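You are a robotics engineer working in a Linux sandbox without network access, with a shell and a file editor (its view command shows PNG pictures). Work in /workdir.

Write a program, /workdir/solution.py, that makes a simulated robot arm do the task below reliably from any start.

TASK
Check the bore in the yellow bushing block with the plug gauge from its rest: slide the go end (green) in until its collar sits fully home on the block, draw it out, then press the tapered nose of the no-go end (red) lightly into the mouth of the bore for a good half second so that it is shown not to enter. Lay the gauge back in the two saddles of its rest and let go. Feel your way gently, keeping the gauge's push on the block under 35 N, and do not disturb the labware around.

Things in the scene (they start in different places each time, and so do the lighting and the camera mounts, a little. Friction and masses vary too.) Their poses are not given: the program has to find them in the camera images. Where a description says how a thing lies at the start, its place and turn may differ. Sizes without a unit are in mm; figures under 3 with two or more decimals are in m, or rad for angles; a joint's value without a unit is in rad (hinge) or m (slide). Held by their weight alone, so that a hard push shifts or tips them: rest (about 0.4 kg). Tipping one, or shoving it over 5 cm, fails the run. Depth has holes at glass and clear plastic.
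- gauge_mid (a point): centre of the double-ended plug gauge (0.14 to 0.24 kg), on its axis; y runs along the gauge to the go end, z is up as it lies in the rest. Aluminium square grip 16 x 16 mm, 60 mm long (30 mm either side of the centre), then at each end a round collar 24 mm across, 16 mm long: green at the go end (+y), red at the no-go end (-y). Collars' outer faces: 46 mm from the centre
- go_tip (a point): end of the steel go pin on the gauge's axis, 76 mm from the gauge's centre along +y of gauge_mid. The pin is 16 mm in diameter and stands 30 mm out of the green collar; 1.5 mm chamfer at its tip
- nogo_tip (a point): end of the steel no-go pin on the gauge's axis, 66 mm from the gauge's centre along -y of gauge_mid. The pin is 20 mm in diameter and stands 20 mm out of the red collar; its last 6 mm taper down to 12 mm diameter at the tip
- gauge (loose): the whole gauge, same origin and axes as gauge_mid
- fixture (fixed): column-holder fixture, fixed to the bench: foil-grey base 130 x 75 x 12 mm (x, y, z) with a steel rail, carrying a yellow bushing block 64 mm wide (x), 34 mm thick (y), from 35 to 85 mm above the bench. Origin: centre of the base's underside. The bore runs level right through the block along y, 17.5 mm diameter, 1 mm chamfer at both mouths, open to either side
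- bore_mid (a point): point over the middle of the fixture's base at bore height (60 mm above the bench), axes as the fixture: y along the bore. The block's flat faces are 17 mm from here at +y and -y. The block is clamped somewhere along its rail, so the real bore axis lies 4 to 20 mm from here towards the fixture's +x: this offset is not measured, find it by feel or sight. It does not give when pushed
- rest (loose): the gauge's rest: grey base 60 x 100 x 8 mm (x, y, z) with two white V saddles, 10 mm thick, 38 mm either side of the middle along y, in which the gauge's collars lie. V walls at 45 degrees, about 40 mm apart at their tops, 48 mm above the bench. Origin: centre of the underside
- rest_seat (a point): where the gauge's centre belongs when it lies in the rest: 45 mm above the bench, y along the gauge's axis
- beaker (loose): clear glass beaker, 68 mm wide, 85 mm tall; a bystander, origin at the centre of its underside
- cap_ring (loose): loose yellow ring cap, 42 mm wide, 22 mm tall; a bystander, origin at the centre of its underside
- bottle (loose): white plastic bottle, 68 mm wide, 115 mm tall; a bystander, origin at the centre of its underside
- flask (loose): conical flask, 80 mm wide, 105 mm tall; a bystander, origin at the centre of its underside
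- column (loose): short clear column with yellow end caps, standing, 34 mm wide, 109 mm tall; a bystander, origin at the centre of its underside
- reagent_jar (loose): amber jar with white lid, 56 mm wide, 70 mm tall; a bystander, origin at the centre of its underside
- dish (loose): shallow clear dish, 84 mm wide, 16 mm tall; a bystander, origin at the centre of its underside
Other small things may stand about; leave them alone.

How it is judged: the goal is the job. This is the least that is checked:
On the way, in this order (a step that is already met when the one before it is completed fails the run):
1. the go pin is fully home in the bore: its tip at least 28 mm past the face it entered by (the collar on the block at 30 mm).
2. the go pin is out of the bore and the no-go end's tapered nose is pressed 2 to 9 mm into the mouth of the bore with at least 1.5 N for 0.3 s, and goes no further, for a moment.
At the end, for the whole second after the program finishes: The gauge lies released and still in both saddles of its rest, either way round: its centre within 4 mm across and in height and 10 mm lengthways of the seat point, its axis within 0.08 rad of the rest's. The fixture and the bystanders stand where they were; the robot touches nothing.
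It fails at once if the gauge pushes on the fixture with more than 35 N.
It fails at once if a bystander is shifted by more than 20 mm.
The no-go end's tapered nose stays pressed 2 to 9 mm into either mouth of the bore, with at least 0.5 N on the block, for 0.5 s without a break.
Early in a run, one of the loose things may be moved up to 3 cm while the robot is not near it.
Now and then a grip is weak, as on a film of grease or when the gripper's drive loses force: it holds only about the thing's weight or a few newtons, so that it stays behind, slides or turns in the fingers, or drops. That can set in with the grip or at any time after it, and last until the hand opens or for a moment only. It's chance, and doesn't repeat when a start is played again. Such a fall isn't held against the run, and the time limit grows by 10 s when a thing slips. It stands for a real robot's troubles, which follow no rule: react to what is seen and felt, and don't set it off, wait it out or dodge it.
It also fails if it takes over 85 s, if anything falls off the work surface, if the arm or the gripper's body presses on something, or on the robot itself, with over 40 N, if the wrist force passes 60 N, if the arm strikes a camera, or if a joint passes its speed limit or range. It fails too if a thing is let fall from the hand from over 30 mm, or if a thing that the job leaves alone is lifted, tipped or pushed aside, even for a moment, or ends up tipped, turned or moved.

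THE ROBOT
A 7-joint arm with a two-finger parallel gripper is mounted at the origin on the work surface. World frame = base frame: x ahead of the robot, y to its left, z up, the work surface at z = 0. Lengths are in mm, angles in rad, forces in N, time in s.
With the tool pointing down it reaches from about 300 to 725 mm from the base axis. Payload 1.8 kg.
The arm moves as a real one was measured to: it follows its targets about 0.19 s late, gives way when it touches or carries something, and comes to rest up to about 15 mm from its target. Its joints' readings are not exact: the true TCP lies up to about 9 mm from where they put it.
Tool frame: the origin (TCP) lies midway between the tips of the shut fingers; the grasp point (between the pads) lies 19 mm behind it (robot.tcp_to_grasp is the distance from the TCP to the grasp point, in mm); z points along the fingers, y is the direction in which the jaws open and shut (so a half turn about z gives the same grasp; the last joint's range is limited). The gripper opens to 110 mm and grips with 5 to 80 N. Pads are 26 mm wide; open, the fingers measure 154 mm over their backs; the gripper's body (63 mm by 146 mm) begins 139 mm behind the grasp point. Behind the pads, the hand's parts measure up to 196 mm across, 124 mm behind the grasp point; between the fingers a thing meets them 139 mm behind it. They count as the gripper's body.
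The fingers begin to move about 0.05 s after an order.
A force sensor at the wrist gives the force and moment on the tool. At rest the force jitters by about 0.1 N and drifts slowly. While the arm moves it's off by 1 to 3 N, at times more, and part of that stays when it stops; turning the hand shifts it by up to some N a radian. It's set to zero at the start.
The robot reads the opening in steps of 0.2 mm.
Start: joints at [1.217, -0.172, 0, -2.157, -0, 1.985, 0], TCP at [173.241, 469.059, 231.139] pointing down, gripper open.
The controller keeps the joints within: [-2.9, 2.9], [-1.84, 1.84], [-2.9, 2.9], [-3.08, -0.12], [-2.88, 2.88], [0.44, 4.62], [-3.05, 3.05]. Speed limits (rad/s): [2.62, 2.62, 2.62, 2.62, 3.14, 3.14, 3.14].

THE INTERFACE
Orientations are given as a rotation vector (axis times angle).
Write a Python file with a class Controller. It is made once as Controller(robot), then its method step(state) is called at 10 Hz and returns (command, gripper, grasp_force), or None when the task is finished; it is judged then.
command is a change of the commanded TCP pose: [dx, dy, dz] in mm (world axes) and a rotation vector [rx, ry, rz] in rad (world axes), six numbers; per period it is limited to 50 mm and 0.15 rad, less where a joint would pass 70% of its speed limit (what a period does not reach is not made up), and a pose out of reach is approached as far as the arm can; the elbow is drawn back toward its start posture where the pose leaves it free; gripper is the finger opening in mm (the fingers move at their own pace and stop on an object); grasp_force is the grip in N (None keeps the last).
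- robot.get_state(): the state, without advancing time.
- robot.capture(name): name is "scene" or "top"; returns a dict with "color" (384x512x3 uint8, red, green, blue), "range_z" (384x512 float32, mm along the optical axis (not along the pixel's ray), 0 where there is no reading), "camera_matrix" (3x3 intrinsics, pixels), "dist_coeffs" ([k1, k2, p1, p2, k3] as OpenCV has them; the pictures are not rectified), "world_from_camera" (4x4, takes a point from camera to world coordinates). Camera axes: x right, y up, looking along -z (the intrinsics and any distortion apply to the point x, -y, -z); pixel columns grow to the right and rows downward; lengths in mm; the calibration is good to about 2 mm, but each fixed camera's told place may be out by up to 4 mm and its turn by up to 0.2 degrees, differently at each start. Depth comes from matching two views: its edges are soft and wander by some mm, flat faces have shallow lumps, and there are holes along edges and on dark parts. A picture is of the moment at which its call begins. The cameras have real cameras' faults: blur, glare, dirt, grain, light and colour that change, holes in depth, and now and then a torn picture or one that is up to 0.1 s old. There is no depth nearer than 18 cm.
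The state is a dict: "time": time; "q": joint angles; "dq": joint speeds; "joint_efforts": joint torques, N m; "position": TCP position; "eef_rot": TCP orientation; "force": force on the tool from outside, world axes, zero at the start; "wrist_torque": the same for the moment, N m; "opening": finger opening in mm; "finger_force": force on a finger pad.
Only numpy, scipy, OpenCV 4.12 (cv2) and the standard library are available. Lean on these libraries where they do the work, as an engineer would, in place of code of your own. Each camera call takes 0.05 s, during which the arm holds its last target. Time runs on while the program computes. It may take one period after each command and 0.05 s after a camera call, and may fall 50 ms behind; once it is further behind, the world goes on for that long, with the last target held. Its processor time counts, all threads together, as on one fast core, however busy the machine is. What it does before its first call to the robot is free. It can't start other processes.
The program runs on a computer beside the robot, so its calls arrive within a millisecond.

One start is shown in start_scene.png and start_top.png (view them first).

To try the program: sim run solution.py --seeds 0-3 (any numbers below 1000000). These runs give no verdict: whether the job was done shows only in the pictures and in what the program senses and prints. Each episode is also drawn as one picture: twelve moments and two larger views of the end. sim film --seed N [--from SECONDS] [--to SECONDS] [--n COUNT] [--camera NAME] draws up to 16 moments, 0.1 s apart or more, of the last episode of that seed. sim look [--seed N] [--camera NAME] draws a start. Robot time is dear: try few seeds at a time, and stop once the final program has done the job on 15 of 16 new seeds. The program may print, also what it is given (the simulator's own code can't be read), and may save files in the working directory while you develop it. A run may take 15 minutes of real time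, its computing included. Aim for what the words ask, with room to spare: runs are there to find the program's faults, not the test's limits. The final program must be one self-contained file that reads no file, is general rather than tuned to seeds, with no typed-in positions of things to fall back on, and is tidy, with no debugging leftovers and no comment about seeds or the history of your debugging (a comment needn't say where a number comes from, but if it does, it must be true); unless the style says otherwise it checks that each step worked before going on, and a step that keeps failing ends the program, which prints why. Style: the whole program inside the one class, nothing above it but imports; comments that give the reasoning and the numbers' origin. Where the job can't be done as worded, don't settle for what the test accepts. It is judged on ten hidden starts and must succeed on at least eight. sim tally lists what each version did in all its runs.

View /workdir/start_scene.png

View /workdir/start_top.png

```bash
cd /workdir; ls -la; sim --help; nproc; python3 -c "import numpy,scipy,cv2;print(numpy.__version__,scipy.__version__,cv2.__version__)"; python3 -c "import matplotlib"
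```

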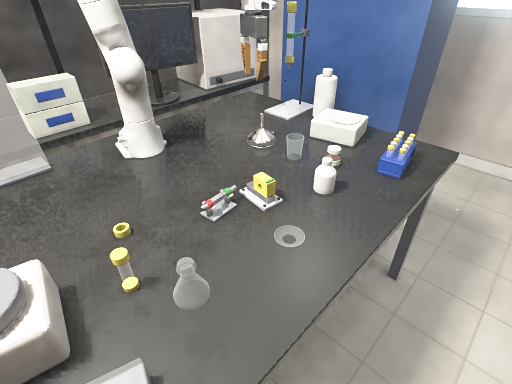

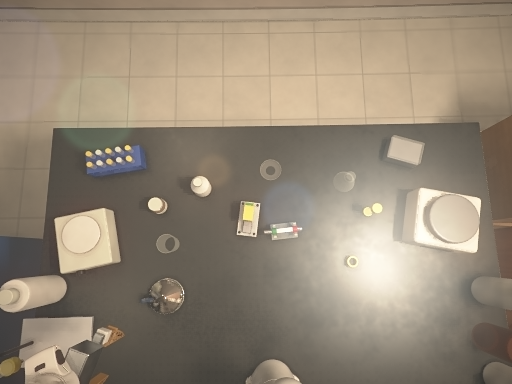

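```text
total 416
drwxr-xr-x  3 agent agent   4096 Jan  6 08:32 .
drwxr-xr-x 23 root  root    4096 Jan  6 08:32 ..
drwxr-xr-x  2 agent agent   4096 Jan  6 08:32 pics
-rw-r--r--  1 agent agent 226200 Jan  1  1970 start_scene.png
-rw-r--r--  1 agent agent 183948 Jan  1  1970 start_top.png
usage: sim [-h] {run,look,film,tally} ...

positional arguments:
  {run,look,film,tally}

options:
  -h, --help            show this help message and exit
4
2.3.5 1.16.1 4.12.0
Traceback (most recent call last):
  File "<string>", line 1, in <module>
    import matplotlib
ModuleNotFoundError: No module named 'matplotlib'
```

```bash
cd /workdir; sim run --help; sim look --help; sim film --help; sim tally; ls pics
cat > grab.py <<'E'
import numpy as np, time, os, pickle
class Controller:
    def __init__(s, robot):
        s.r=robot; s.n=0; s.d=[]
        print([a for a in dir(robot) if not a.startswith('_')], robot.tcp_to_grasp)
    def step(s, st):
        if s.n==0: print(st)
        s.d.append({k:s.r.capture(k) for k in ('top','scene')})
        s.n+=1
        if s.n==5:
            os.makedirs('data',exist_ok=True)
            pickle.dump(s.d,open('data/g%d.pkl'%int(time.time()*1000),'wb'))
            return None
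        return [0]*6,110,None
E
time sim run grab.py --seeds 0-7; ls data pics
```

```text
usage: sim run [-h] [--seeds SEEDS] [--film] program

positional arguments:
  program

options:
  -h, --help     show this help message and exit
  --seeds SEEDS
  --film
usage: sim look [-h] [--seed SEED] [--camera CAMERA]

options:
  -h, --help       show this help message and exit
  --seed SEED
  --camera CAMERA
usage: sim film [-h] [--seed SEED] [--from START] [--to STOP] [--n N]
                [--camera CAMERA]

options:
  -h, --help       show this help message and exit
  --seed SEED
  --from START
  --to STOP
  --n N
  --camera CAMERA
no runs yet
seed 0: ran (2.2 s)
  peaks (forces smoothed over 0.04 s; joint_speed as a share of its limit): {'wrist_N': 0.03, 'joint_speed': 0.0}
  printed:
    ['PlanningError', 'capture', 'get_state', 'tcp_to_grasp'] 18.9
    {'time': 0.0, 'q': array([ 1.21699833e+00, -1.72115493e-01, -2.71815479e-05, -2.15749920e+00,
           -3.30825594e-08,  1.98506609e+00,  3.17170018e-06]), 'dq': array([-0.00178288, -0.00109151, -0.00178722, -0.00013854,  0.00065196,
            0.00290956,  0.00054869]), 'joint_efforts': array([ -0.04071738, -26.82965488,  -0.17375736,  25.19244404,
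             0.74440124,   2.66273432,   0.05491918]), 'position': array([173.15723065, 468.7933563 , 230.96347297]), 'eef_rot': array([ 2.57757936e+00,  1.79570931e+00, -4.13502948e-04]), 'force': array([0., 0., 0.]), 'wrist_torque': array([-0.00254341, -0.00164517, -0.00382569]), 'finger_force': 0.0, 'opening': 110.608}
seed 1: ran (2.2 s)
  peaks (forces smoothed over 0.04 s; joint_speed as a share of its limit): {'wrist_N': 0.03, 'joint_speed': 0.0}
  printed:
    ['PlanningError', 'capture', 'get_state', 'tcp_to_grasp'] 18.9
    {'time': 0.0, 'q': array([ 1.21700040e+00, -1.72113597e-01, -3.00673010e-05, -2.15750126e+00,
            5.51455164e-07,  1.98507156e+00, -9.18323761e-07]), 'dq': array([-0.00153137, -0.00045275,  0.00149426,  0.0013494 ,  0.00086786,
            0.00160402,  0.00104145]), 'joint_efforts': array([ -0.03448478, -26.78327842,  -0.1514625 ,  25.24765003,
             0.7857128 ,   2.68054613,   0.05419305]), 'position': array([173.15767916, 468.79407808, 230.96203289]), 'eef_rot': array([ 2.57757800e+00,  1.79571426e+00, -4.12472623e-04]), 'force': array([0., 0., 0.]), 'wrist_torque': array([ 0.00377522, -0.00863754,  0.0025555 ]), 'finger_force': 0.0, 'opening': 110.608}
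seed 2: ran (2.2 s)
  peaks (forces smoothed over 0.04 s; joint_speed as a share of its limit): {'wrist_N': 0.03, 'joint_speed': 0.0}
  printed:
    ['PlanningError', 'capture', 'get_state', 'tcp_to_grasp'] 18.9
    {'time': 0.0, 'q': array([ 1.21700319e+00, -1.72113526e-01, -2.87364431e-05, -2.15749940e+00,
           -1.69983929e-06,  1.98507322e+00,  4.60707602e-07]), 'dq': array([ 0.00100926,  0.00023349,  0.00066797, -0.00139245,  0.00065554,
            0.00072641,  0.00050978]), 'joint_efforts': array([-4.15540328e-02, -2.68258467e+01, -2.20775791e-01,  2.51919382e+01,
            7.57106567e-01,  2.66588182e+00,  4.75570906e-03]), 'position': array([173.1568535 , 468.79584252, 230.96302561]), 'eef_rot': array([ 2.57757483e+00,  1.79571899e+00, -4.05962917e-04]), 'force': array([0., 0., 0.]), 'wrist_torque': array([ 0.00095078,  0.00496027, -0.00270155]), 'finger_force': 0.0, 'opening': 110.608}
seed 3: ran (2.2 s)
  peaks (forces smoothed over 0.04 s; joint_speed as a share of its limit): {'wrist_N': 0.03, 'joint_speed': 0.0}
  printed:
    ['PlanningError', 'capture', 'get_state', 'tcp_to_grasp'] 18.9
    {'time': 0.0, 'q': array([ 1.21700118e+00, -1.72113898e-01, -3.08031977e-05, -2.15749963e+00,
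            3.33644625e-06,  1.98507047e+00,  1.11320103e-06]), 'dq': array([ 0.00011146,  0.00057295, -0.0007022 , -0.00099198, -0.00017775,
           -0.00074805,  0.00028548]), 'joint_efforts': array([ 5.53016355e-03, -2.68060424e+01, -1.96563152e-01,  2.51495848e+01,
            7.55900864e-01,  2.69279988e+00,  6.38720191e-02]), 'position': array([173.15702247, 468.79469214, 230.96285882]), 'eef_rot': array([ 2.57758298e+00,  1.79571180e+00, -4.13788543e-04]), 'force': array([0., 0., 0.]), 'wrist_torque': array([-0.00251258, -0.00349293, -0.0053413 ]), 'finger_force': 0.0, 'opening': 110.608}
seed 4: ran (2.2 s)
  peaks (forces smoothed over 0.04 s; joint_speed as a share of its limit): {'wrist_N': 0.03, 'joint_speed': 0.0}
  printed:
    ['PlanningError', 'capture', 'get_state', 'tcp_to_grasp'] 18.9
    {'time': 0.0, 'q': array([ 1.21700089e+00, -1.72113510e-01, -2.93207640e-05, -2.15749797e+00,
            9.83099825e-07,  1.98507033e+00, -3.37718871e-06]), 'dq': array([-5.60207900e-04, -1.14296637e-03, -1.15239472e-03,  2.67101350e-04,
            4.81909620e-04, -4.60708383e-05,  2.81023510e-04]), 'joint_efforts': array([-2.49110344e-02, -2.68633794e+01, -2.13510616e-01,  2.52004431e+01,
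            7.34803636e-01,  2.72693549e+00, -6.47898280e-03]), 'position': array([173.15733899, 468.79523672, 230.96343633]), 'eef_rot': array([ 2.57757596e+00,  1.79571955e+00, -4.10171016e-04]), 'force': array([0., 0., 0.]), 'wrist_torque': array([ 0.00992103, -0.0071257 ,  0.01065405]), 'finger_force': 0.0, 'opening': 110.608}
seed 5: ran (2.2 s)
  peaks (forces smoothed over 0.04 s; joint_speed as a share of its limit): {'wrist_N': 0.03, 'joint_speed': 0.0}
  printed:
    ['PlanningError', 'capture', 'get_state', 'tcp_to_grasp'] 18.9
    {'time': 0.0, 'q': array([ 1.21700133e+00, -1.72115704e-01, -2.98588137e-05, -2.15750279e+00,
            1.37618681e-06,  1.98506773e+00, -4.00391841e-06]), 'dq': array([-0.00090654, -0.00190381,  0.00016025, -0.00016535,  0.00058039,
           -0.00187081, -0.00071619]), 'joint_efforts': array([-5.56752867e-03, -2.68746435e+01, -1.71005854e-01,  2.51282379e+01,
            7.26434894e-01,  2.65436430e+00,  7.38447166e-02]), 'position': array([173.15631542, 468.79269375, 230.96202891]), 'eef_rot': array([ 2.57757347e+00,  1.79571856e+00, -4.17305022e-04]), 'force': array([0., 0., 0.]), 'wrist_torque': array([-0.00083844,  0.00224424,  0.00359754]), 'finger_force': 0.0, 'opening': 110.608}
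seed 6: ran (2.2 s)
  peaks (forces smoothed over 0.04 s; joint_speed as a share of its limit): {'wrist_N': 0.03, 'joint_speed': 0.0}
  printed:
    ['PlanningError', 'capture', 'get_state', 'tcp_to_grasp'] 18.9
    {'time': 0.0, 'q': array([ 1.21699815e+00, -1.72116044e-01, -2.99335538e-05, -2.15750052e+00,
           -2.38751493e-06,  1.98507286e+00, -4.23688535e-07]), 'dq': array([ 5.04672330e-05, -1.27761237e-03, -9.11637988e-04,  3.94322646e-04,
            1.72319939e-04, -1.51152972e-04,  4.43906521e-04]), 'joint_efforts': array([ 1.44184558e-02, -2.67856816e+01, -1.71778167e-01,  2.52007635e+01,
            7.05942318e-01,  2.68965378e+00,  2.18139126e-02]), 'position': array([173.15981207, 468.79437922, 230.96372178]), 'eef_rot': array([ 2.57757957e+00,  1.79571261e+00, -4.04245601e-04]), 'force': array([0., 0., 0.]), 'wrist_torque': array([0.0043647 , 0.00158836, 0.00202437]), 'finger_force': 0.0, 'opening': 110.608}
seed 7: ran (2.2 s)
  peaks (forces smoothed over 0.04 s; joint_speed as a share of its limit): {'wrist_N': 0.03, 'joint_speed': 0.0}
  printed:
    ['PlanningError', 'capture', 'get_state', 'tcp_to_grasp'] 18.9
    {'time': 0.0, 'q': array([ 1.21699890e+00, -1.72113439e-01, -3.03744483e-05, -2.15750358e+00,
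            9.99780737e-07,  1.98506840e+00, -5.32456338e-07]), 'dq': array([ 1.49401463e-05, -2.28205096e-04,  1.04868778e-03, -1.12426180e-03,
            4.56057657e-04,  9.71350484e-04, -3.63062481e-04]), 'joint_efforts': array([  0.05444251, -26.85800446,  -0.24890938,  25.24368007,
             0.73139378,   2.6128749 ,   0.05832776]), 'position': array([173.15766796, 468.79183451, 230.96058049]), 'eef_rot': array([ 2.57757779e+00,  1.79570959e+00, -4.20153846e-04]), 'force': array([0., 0., 0.]), 'wrist_torque': array([-0.00532787,  0.00356799,  0.00966592]), 'finger_force': 0.0, 'opening': 110.608}
seed 0 drawn, picture: /workdir/pics/film_8_0.png
seed 1 drawn, picture: /workdir/pics/film_8_1.png
seed 2 drawn, picture: /workdir/pics/film_8_2.png
seed 3 drawn, picture: /workdir/pics/film_8_3.png
seed 4 drawn, picture: /workdir/pics/film_8_4.png
seed 5 drawn, picture: /workdir/pics/film_8_5.png
seed 6 drawn, picture: /workdir/pics/film_8_6.png
seed 7 drawn, picture: /workdir/pics/film_8_7.png
8 run
data:
g1799224444395.pkl
g1799224444748.pkl
g1799224444803.pkl
g1799224445218.pkl
g1799224452318.pkl
g1799224452688.pkl
g1799224452826.pkl
g1799224453200.pkl

pics:
film_8_0.png
film_8_1.png
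film_8_2.png
film_8_3.png
film_8_4.png
film_8_5.png
film_8_6.png
film_8_7.png

real	0m21.264s
user	0m0.018s
sys	0m0.014s
```

```bash
cd /workdir; cat > v.py <<'E'
import pickle,glob,numpy as np,cv2
np.set_printoptions(precision=3,suppress=True)
fs=sorted(glob.glob('data/g*.pkl'))
tops=[];sc=[]
for f in fs:
    d=pickle.load(open(f,'rb'))
    for k in('top','scene'):
        c=d[0][k]
        if f in fs[:2]: print(k,c['camera_matrix'],c['dist_coeffs'],c['world_from_camera'])
    tops.append(d[0]['top']['color']);sc.append(d[0]['scene']['color'])
def g(l): return np.vstack([np.hstack(l[i:i+4]) for i in (0,4)])[...,::-1]
cv2.imwrite('t.png',g(tops));cv2.imwrite('s.png',g(sc))
E
python3 v.py
```

View /workdir/t.png

View /workdir/s.png

View /workdir/pics/film_8_0.png

```text
top [[319.28   0.   258.22]
 [  0.   319.28 200.3 ]
 [  0.     0.     1.  ]] [0.028 0.    0.    0.    0.   ] [[   0.015    0.981   -0.194  411.614]
 [  -0.999    0.02     0.025   59.623]
 [   0.028    0.194    0.981 1211.693]
 [   0.       0.       0.       1.   ]]
scene [[305.52   0.   260.46]
 [  0.   305.52 193.34]
 [  0.     0.     1.  ]] [0. 0. 0. 0. 0.] [[   0.733   -0.39     0.557 1146.579]
 [   0.68     0.445   -0.583 -502.855]
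 [  -0.021    0.806    0.592  594.906]
 [   0.       0.       0.       1.   ]]
top [[319.28   0.   258.22]
 [  0.   319.28 200.3 ]
 [  0.     0.     1.  ]] [0.028 0.    0.    0.    0.   ] [[   0.023    0.986   -0.165  424.876]
 [  -1.       0.021   -0.011   42.7  ]
 [  -0.008    0.165    0.986 1213.026]
 [   0.       0.       0.       1.   ]]
scene [[305.52   0.   260.46]
 [  0.   305.52 193.34]
 [  0.     0.     1.  ]] [0. 0. 0. 0. 0.] [[   0.735   -0.396    0.55  1145.152]
 [   0.678    0.435   -0.593 -518.748]
 [  -0.005    0.809    0.588  596.036]
 [   0.       0.       0.       1.   ]]
```

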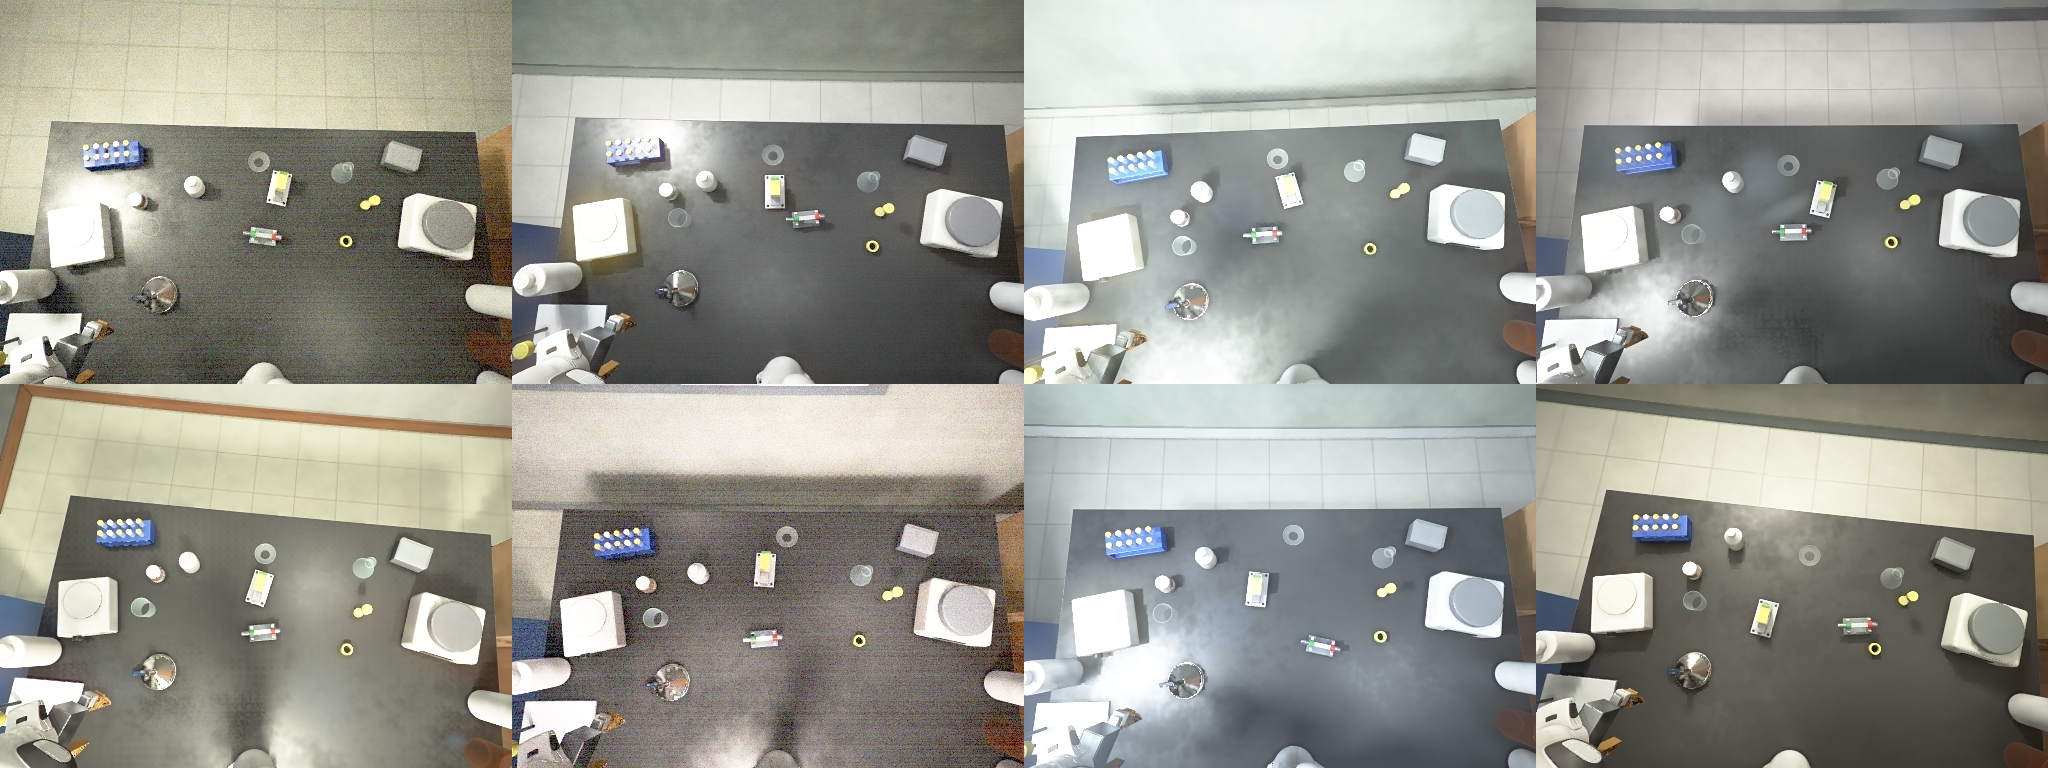

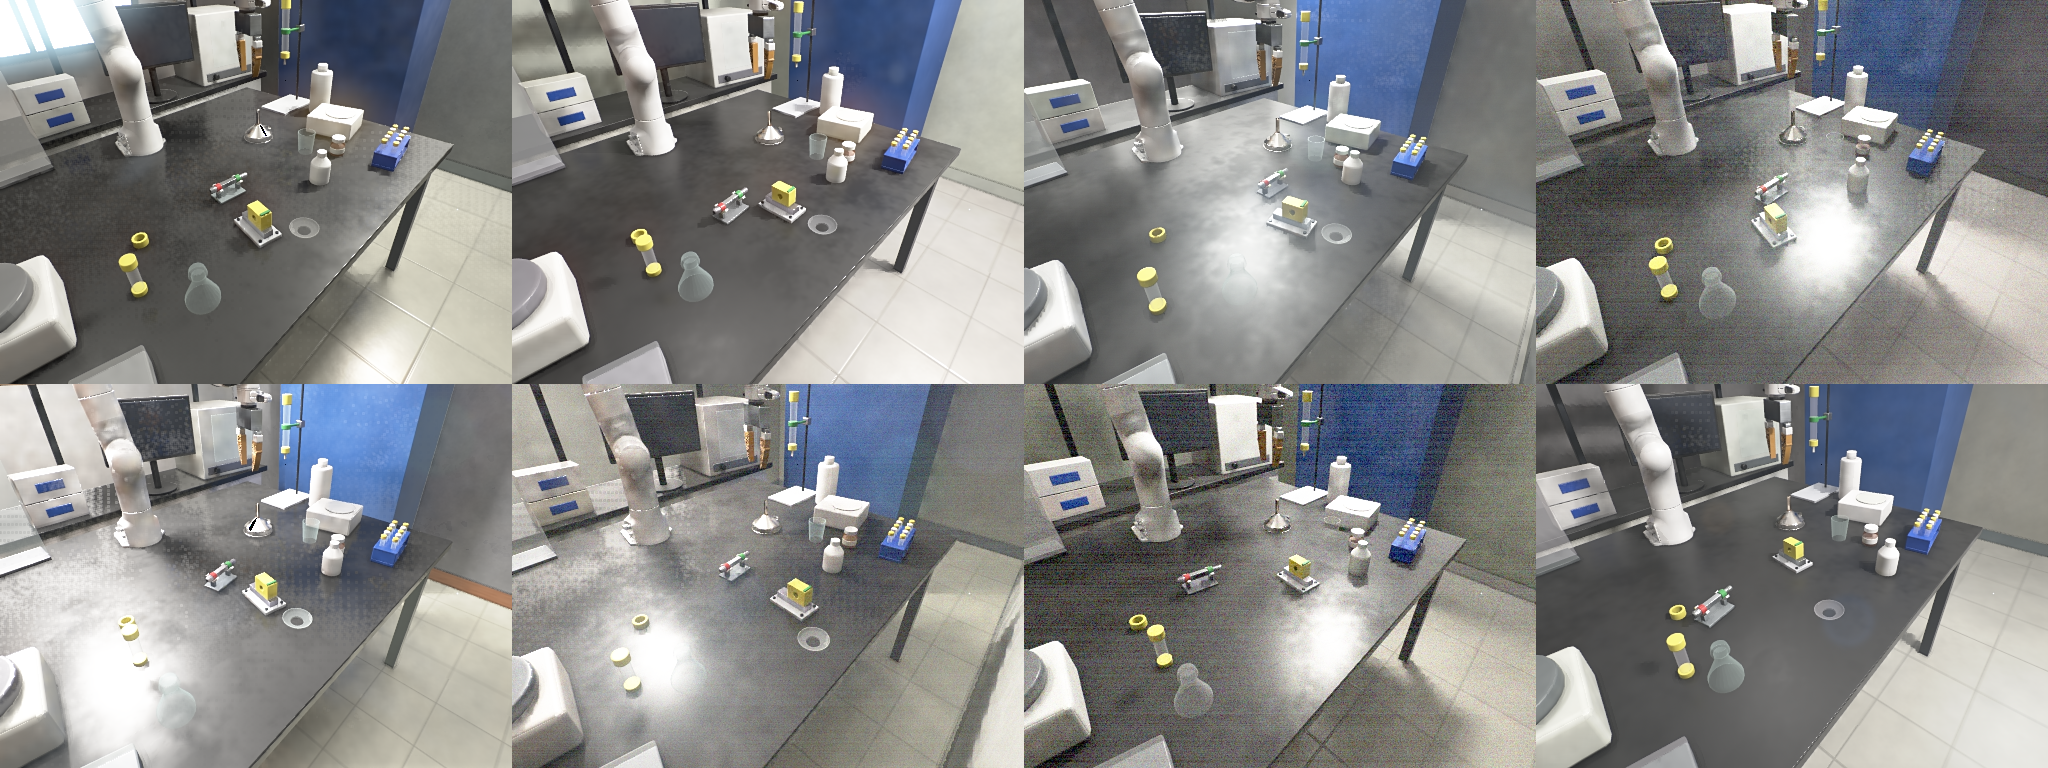

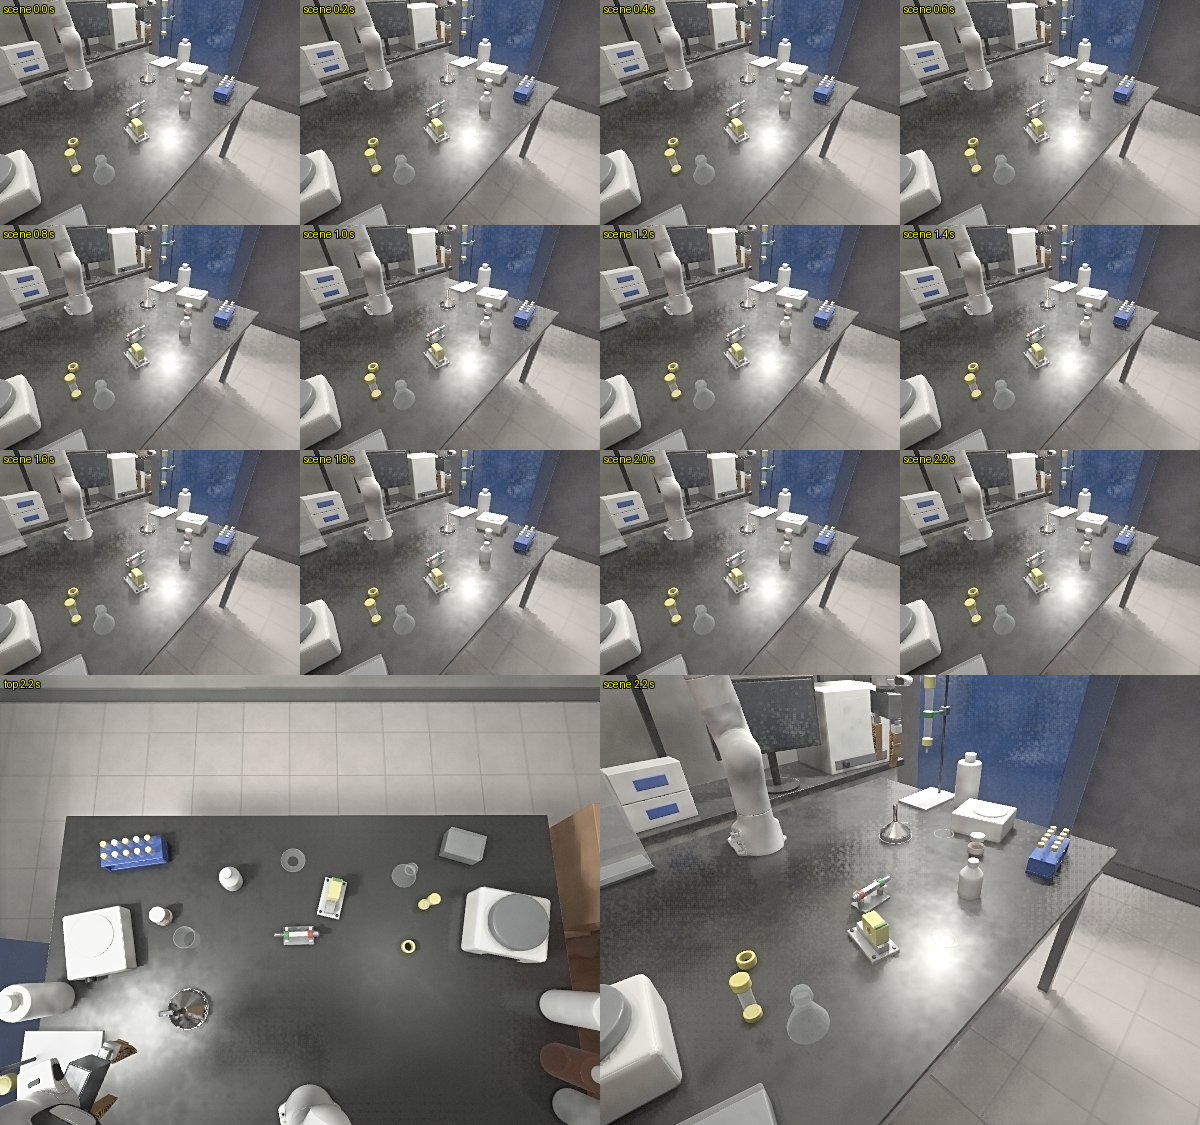

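```bash
cd /workdir; cat > v2.py <<'E'
import pickle,glob,numpy as np,cv2
fs=sorted(glob.glob('data/g*.pkl'))
def cloud(c):
    K=c['camera_matrix'];u,v=np.meshgrid(np.arange(512.),np.arange(384.))
    n=cv2.undistortPoints(np.stack([u,v],-1).reshape(-1,1,2),K,c['dist_coeffs']).reshape(384,512,2)
    z=c['range_z'];P=np.stack([n[...,0]*z,-n[...,1]*z,-z],-1);T=c['world_from_camera']
    return P@T[:3,:3].T+T[:3,3]
def proj(c,P):
    T=c['world_from_camera'];p=(P-T[:3,3])@T[:3,:3]*[1,-1,-1]
    return cv2.projectPoints(p.reshape(-1,3),np.zeros(3),np.zeros(3),c['camera_matrix'],c['dist_coeffs'])[0].reshape(-1,2)
for k in('top','scene'):
  rows=[]
  for f in fs[:4]+fs[5:7]:
    d=pickle.load(open(f,'rb'));c=dict(d[0][k])
    col=np.mean([x[k]['color'] for x in d],0).astype(np.uint8)
    u,v=proj(c,np.array([[540,0,40.]]))[0].astype(int)
    W=cloud(c);h=np.clip((W[...,2]+10)*2.4,0,255).astype(np.uint8);h=cv2.applyColorMap(h,cv2.COLORMAP_TURBO);h[c['range_z']==0]=0
    sl=np.s_[v-45:v+45,u-65:u+65]
    rows.append(cv2.resize(np.hstack([col[sl][...,::-1],h[sl]]),None,fx=4,fy=4,interpolation=cv2.INTER_NEAREST))
  cv2.imwrite(k+'z.png',np.vstack([np.hstack(rows[i:i+2]) for i in(0,2,4)]))
E
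python3 v2.py
```

View /workdir/topz.png

View /workdir/scenez.png

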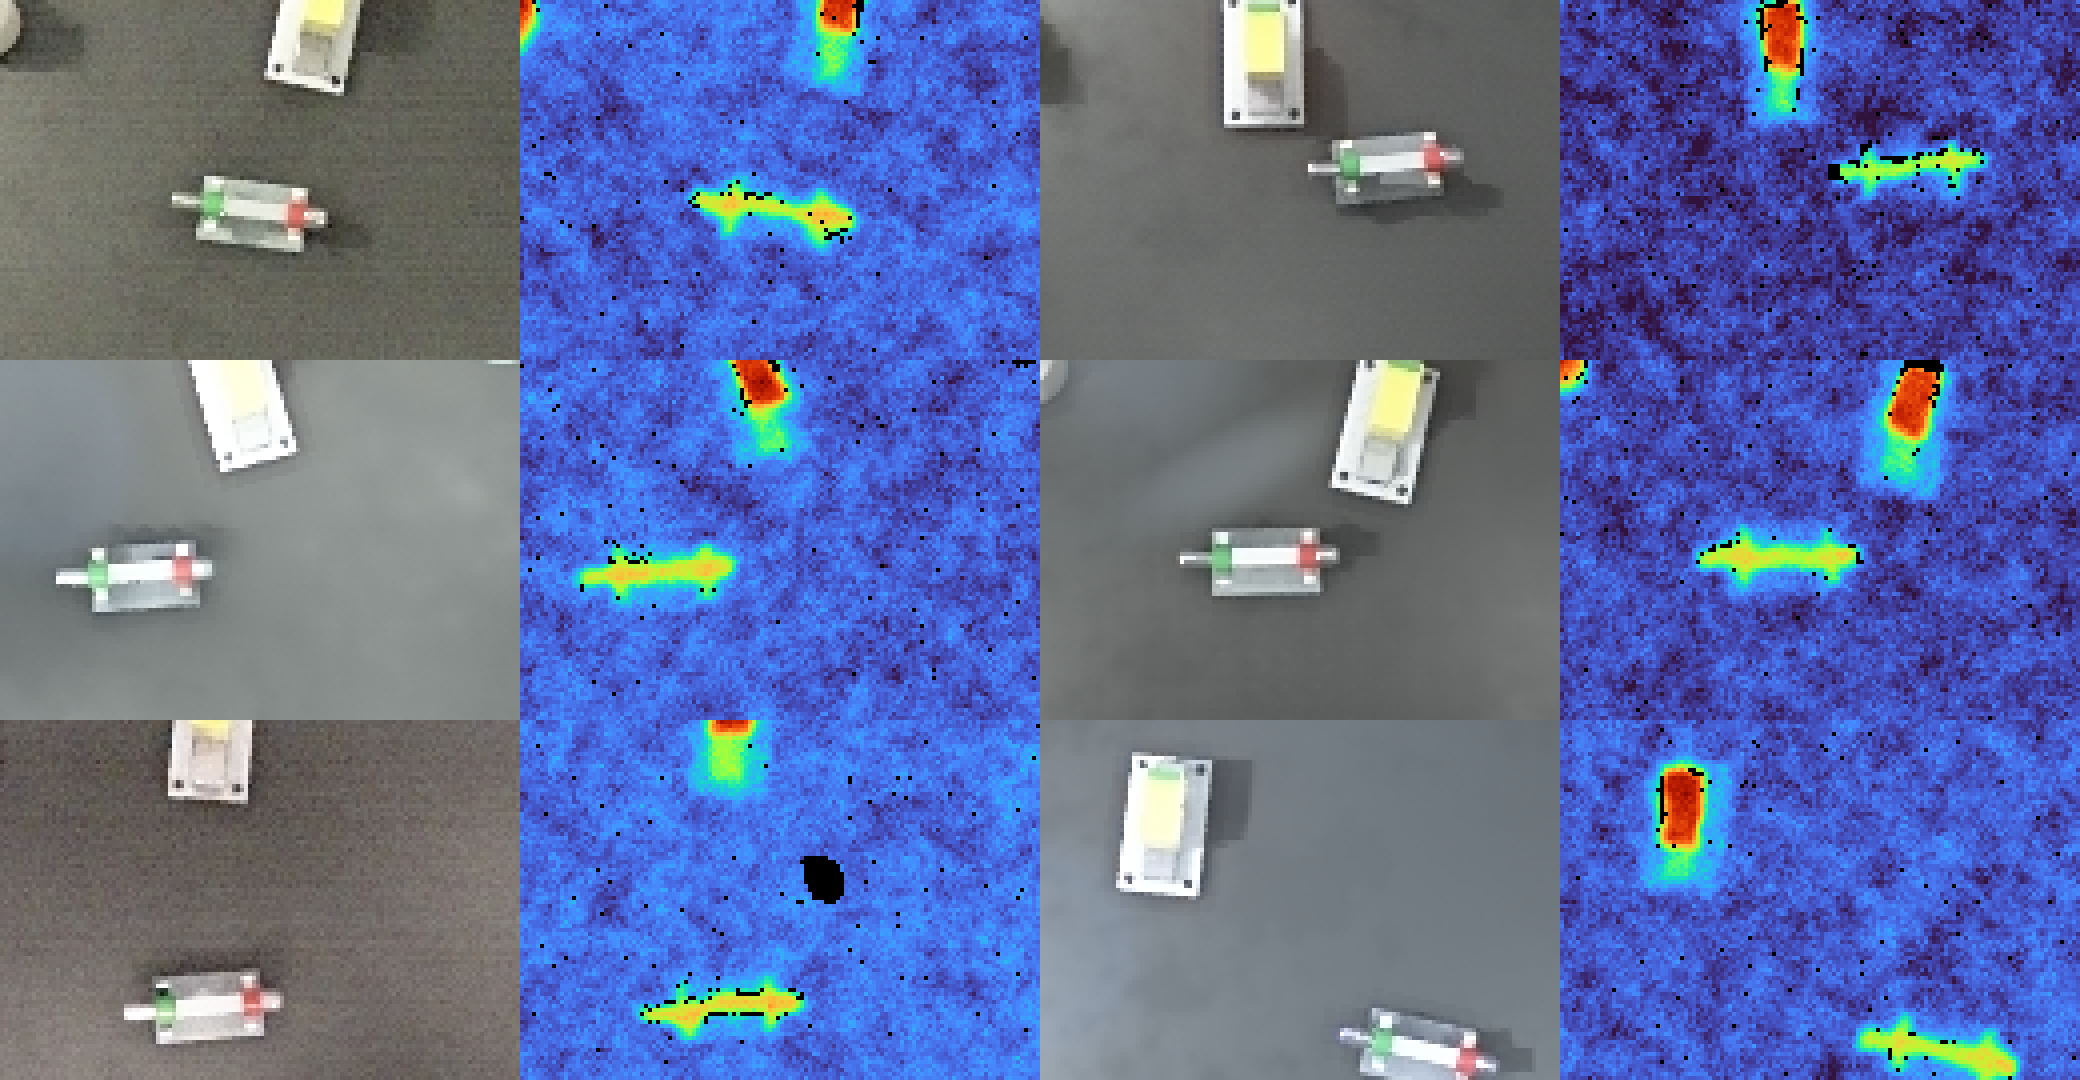

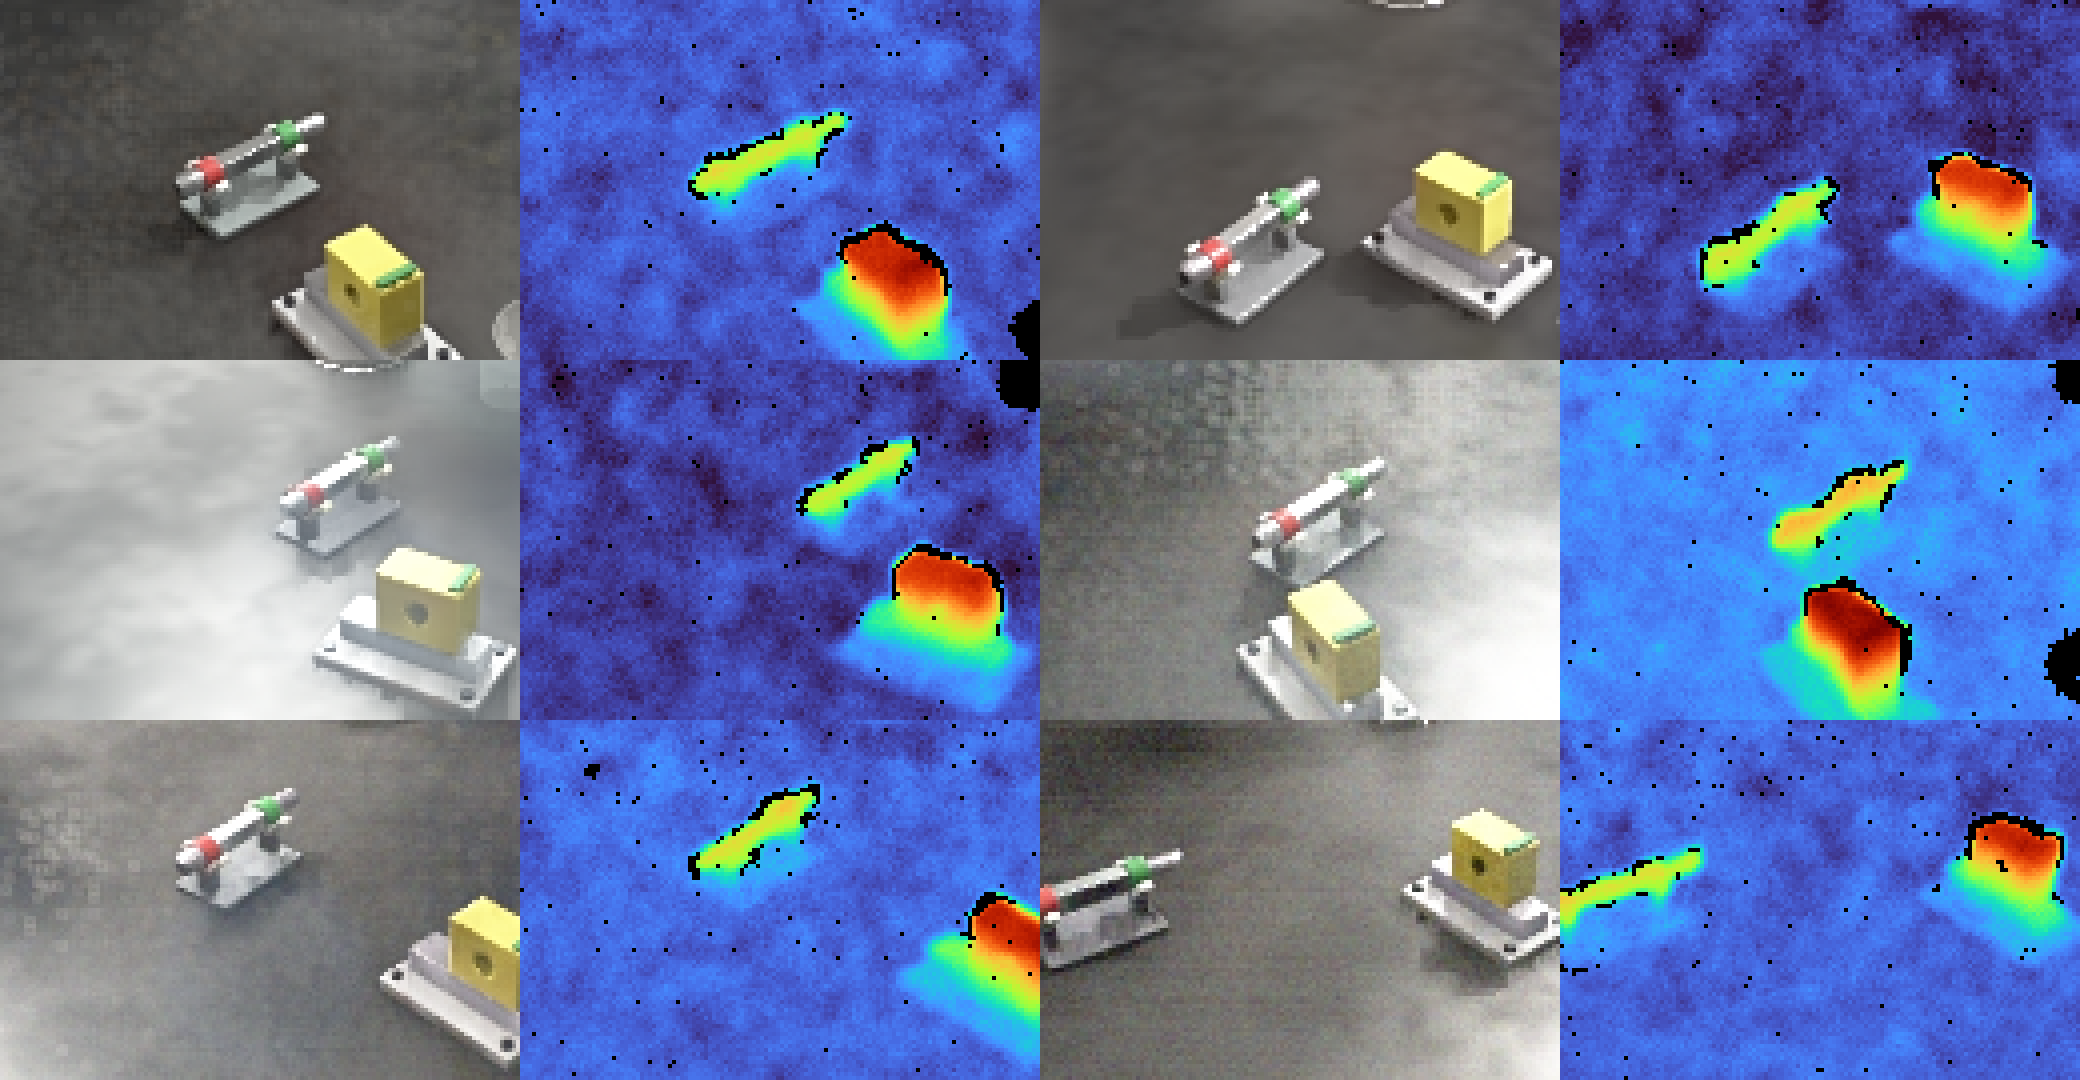

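```bash
cd /workdir; sed -i '/print/d' grab.py; sed -i 's/if s.n==0: print(st)//; s/s.n==5/s.n==3/' grab.py; sim run grab.py --seeds 8-23 | grep -c ran; cat > v3.py <<'E'
import pickle,glob,numpy as np,cv2
fs=sorted(glob.glob('data/g*.pkl'))
def proj(c,P):
    T=c['world_from_camera'];p=(P-T[:3,3])@T[:3,:3]*[1,-1,-1]
    return cv2.projectPoints(p.reshape(-1,3),np.zeros(3),np.zeros(3),c['camera_matrix'],c['dist_coeffs'])[0].reshape(-1,2)
rows=[]
for f in fs:
    d=pickle.load(open(f,'rb'));c=dict(d[0]['top'])
    col=np.median([x['top']['color'] for x in d],0).astype(np.uint8)
    Y,X=np.meshgrid(np.arange(450,-450,-1.8),np.arange(850,300,-1.8))
    uv=proj(c,np.stack([X,Y,X*0+45],-1)).reshape(*X.shape,2).astype(np.float32)
    rows.append(cv2.remap(col,uv,None,cv2.INTER_CUBIC)[...,::-1])
cv2.imwrite('t.png',np.vstack([np.hstack(rows[i:i+4]) for i in range(0,24,4)]))
E
python3 v3.py
```

View /workdir/t.png

```text
16
```

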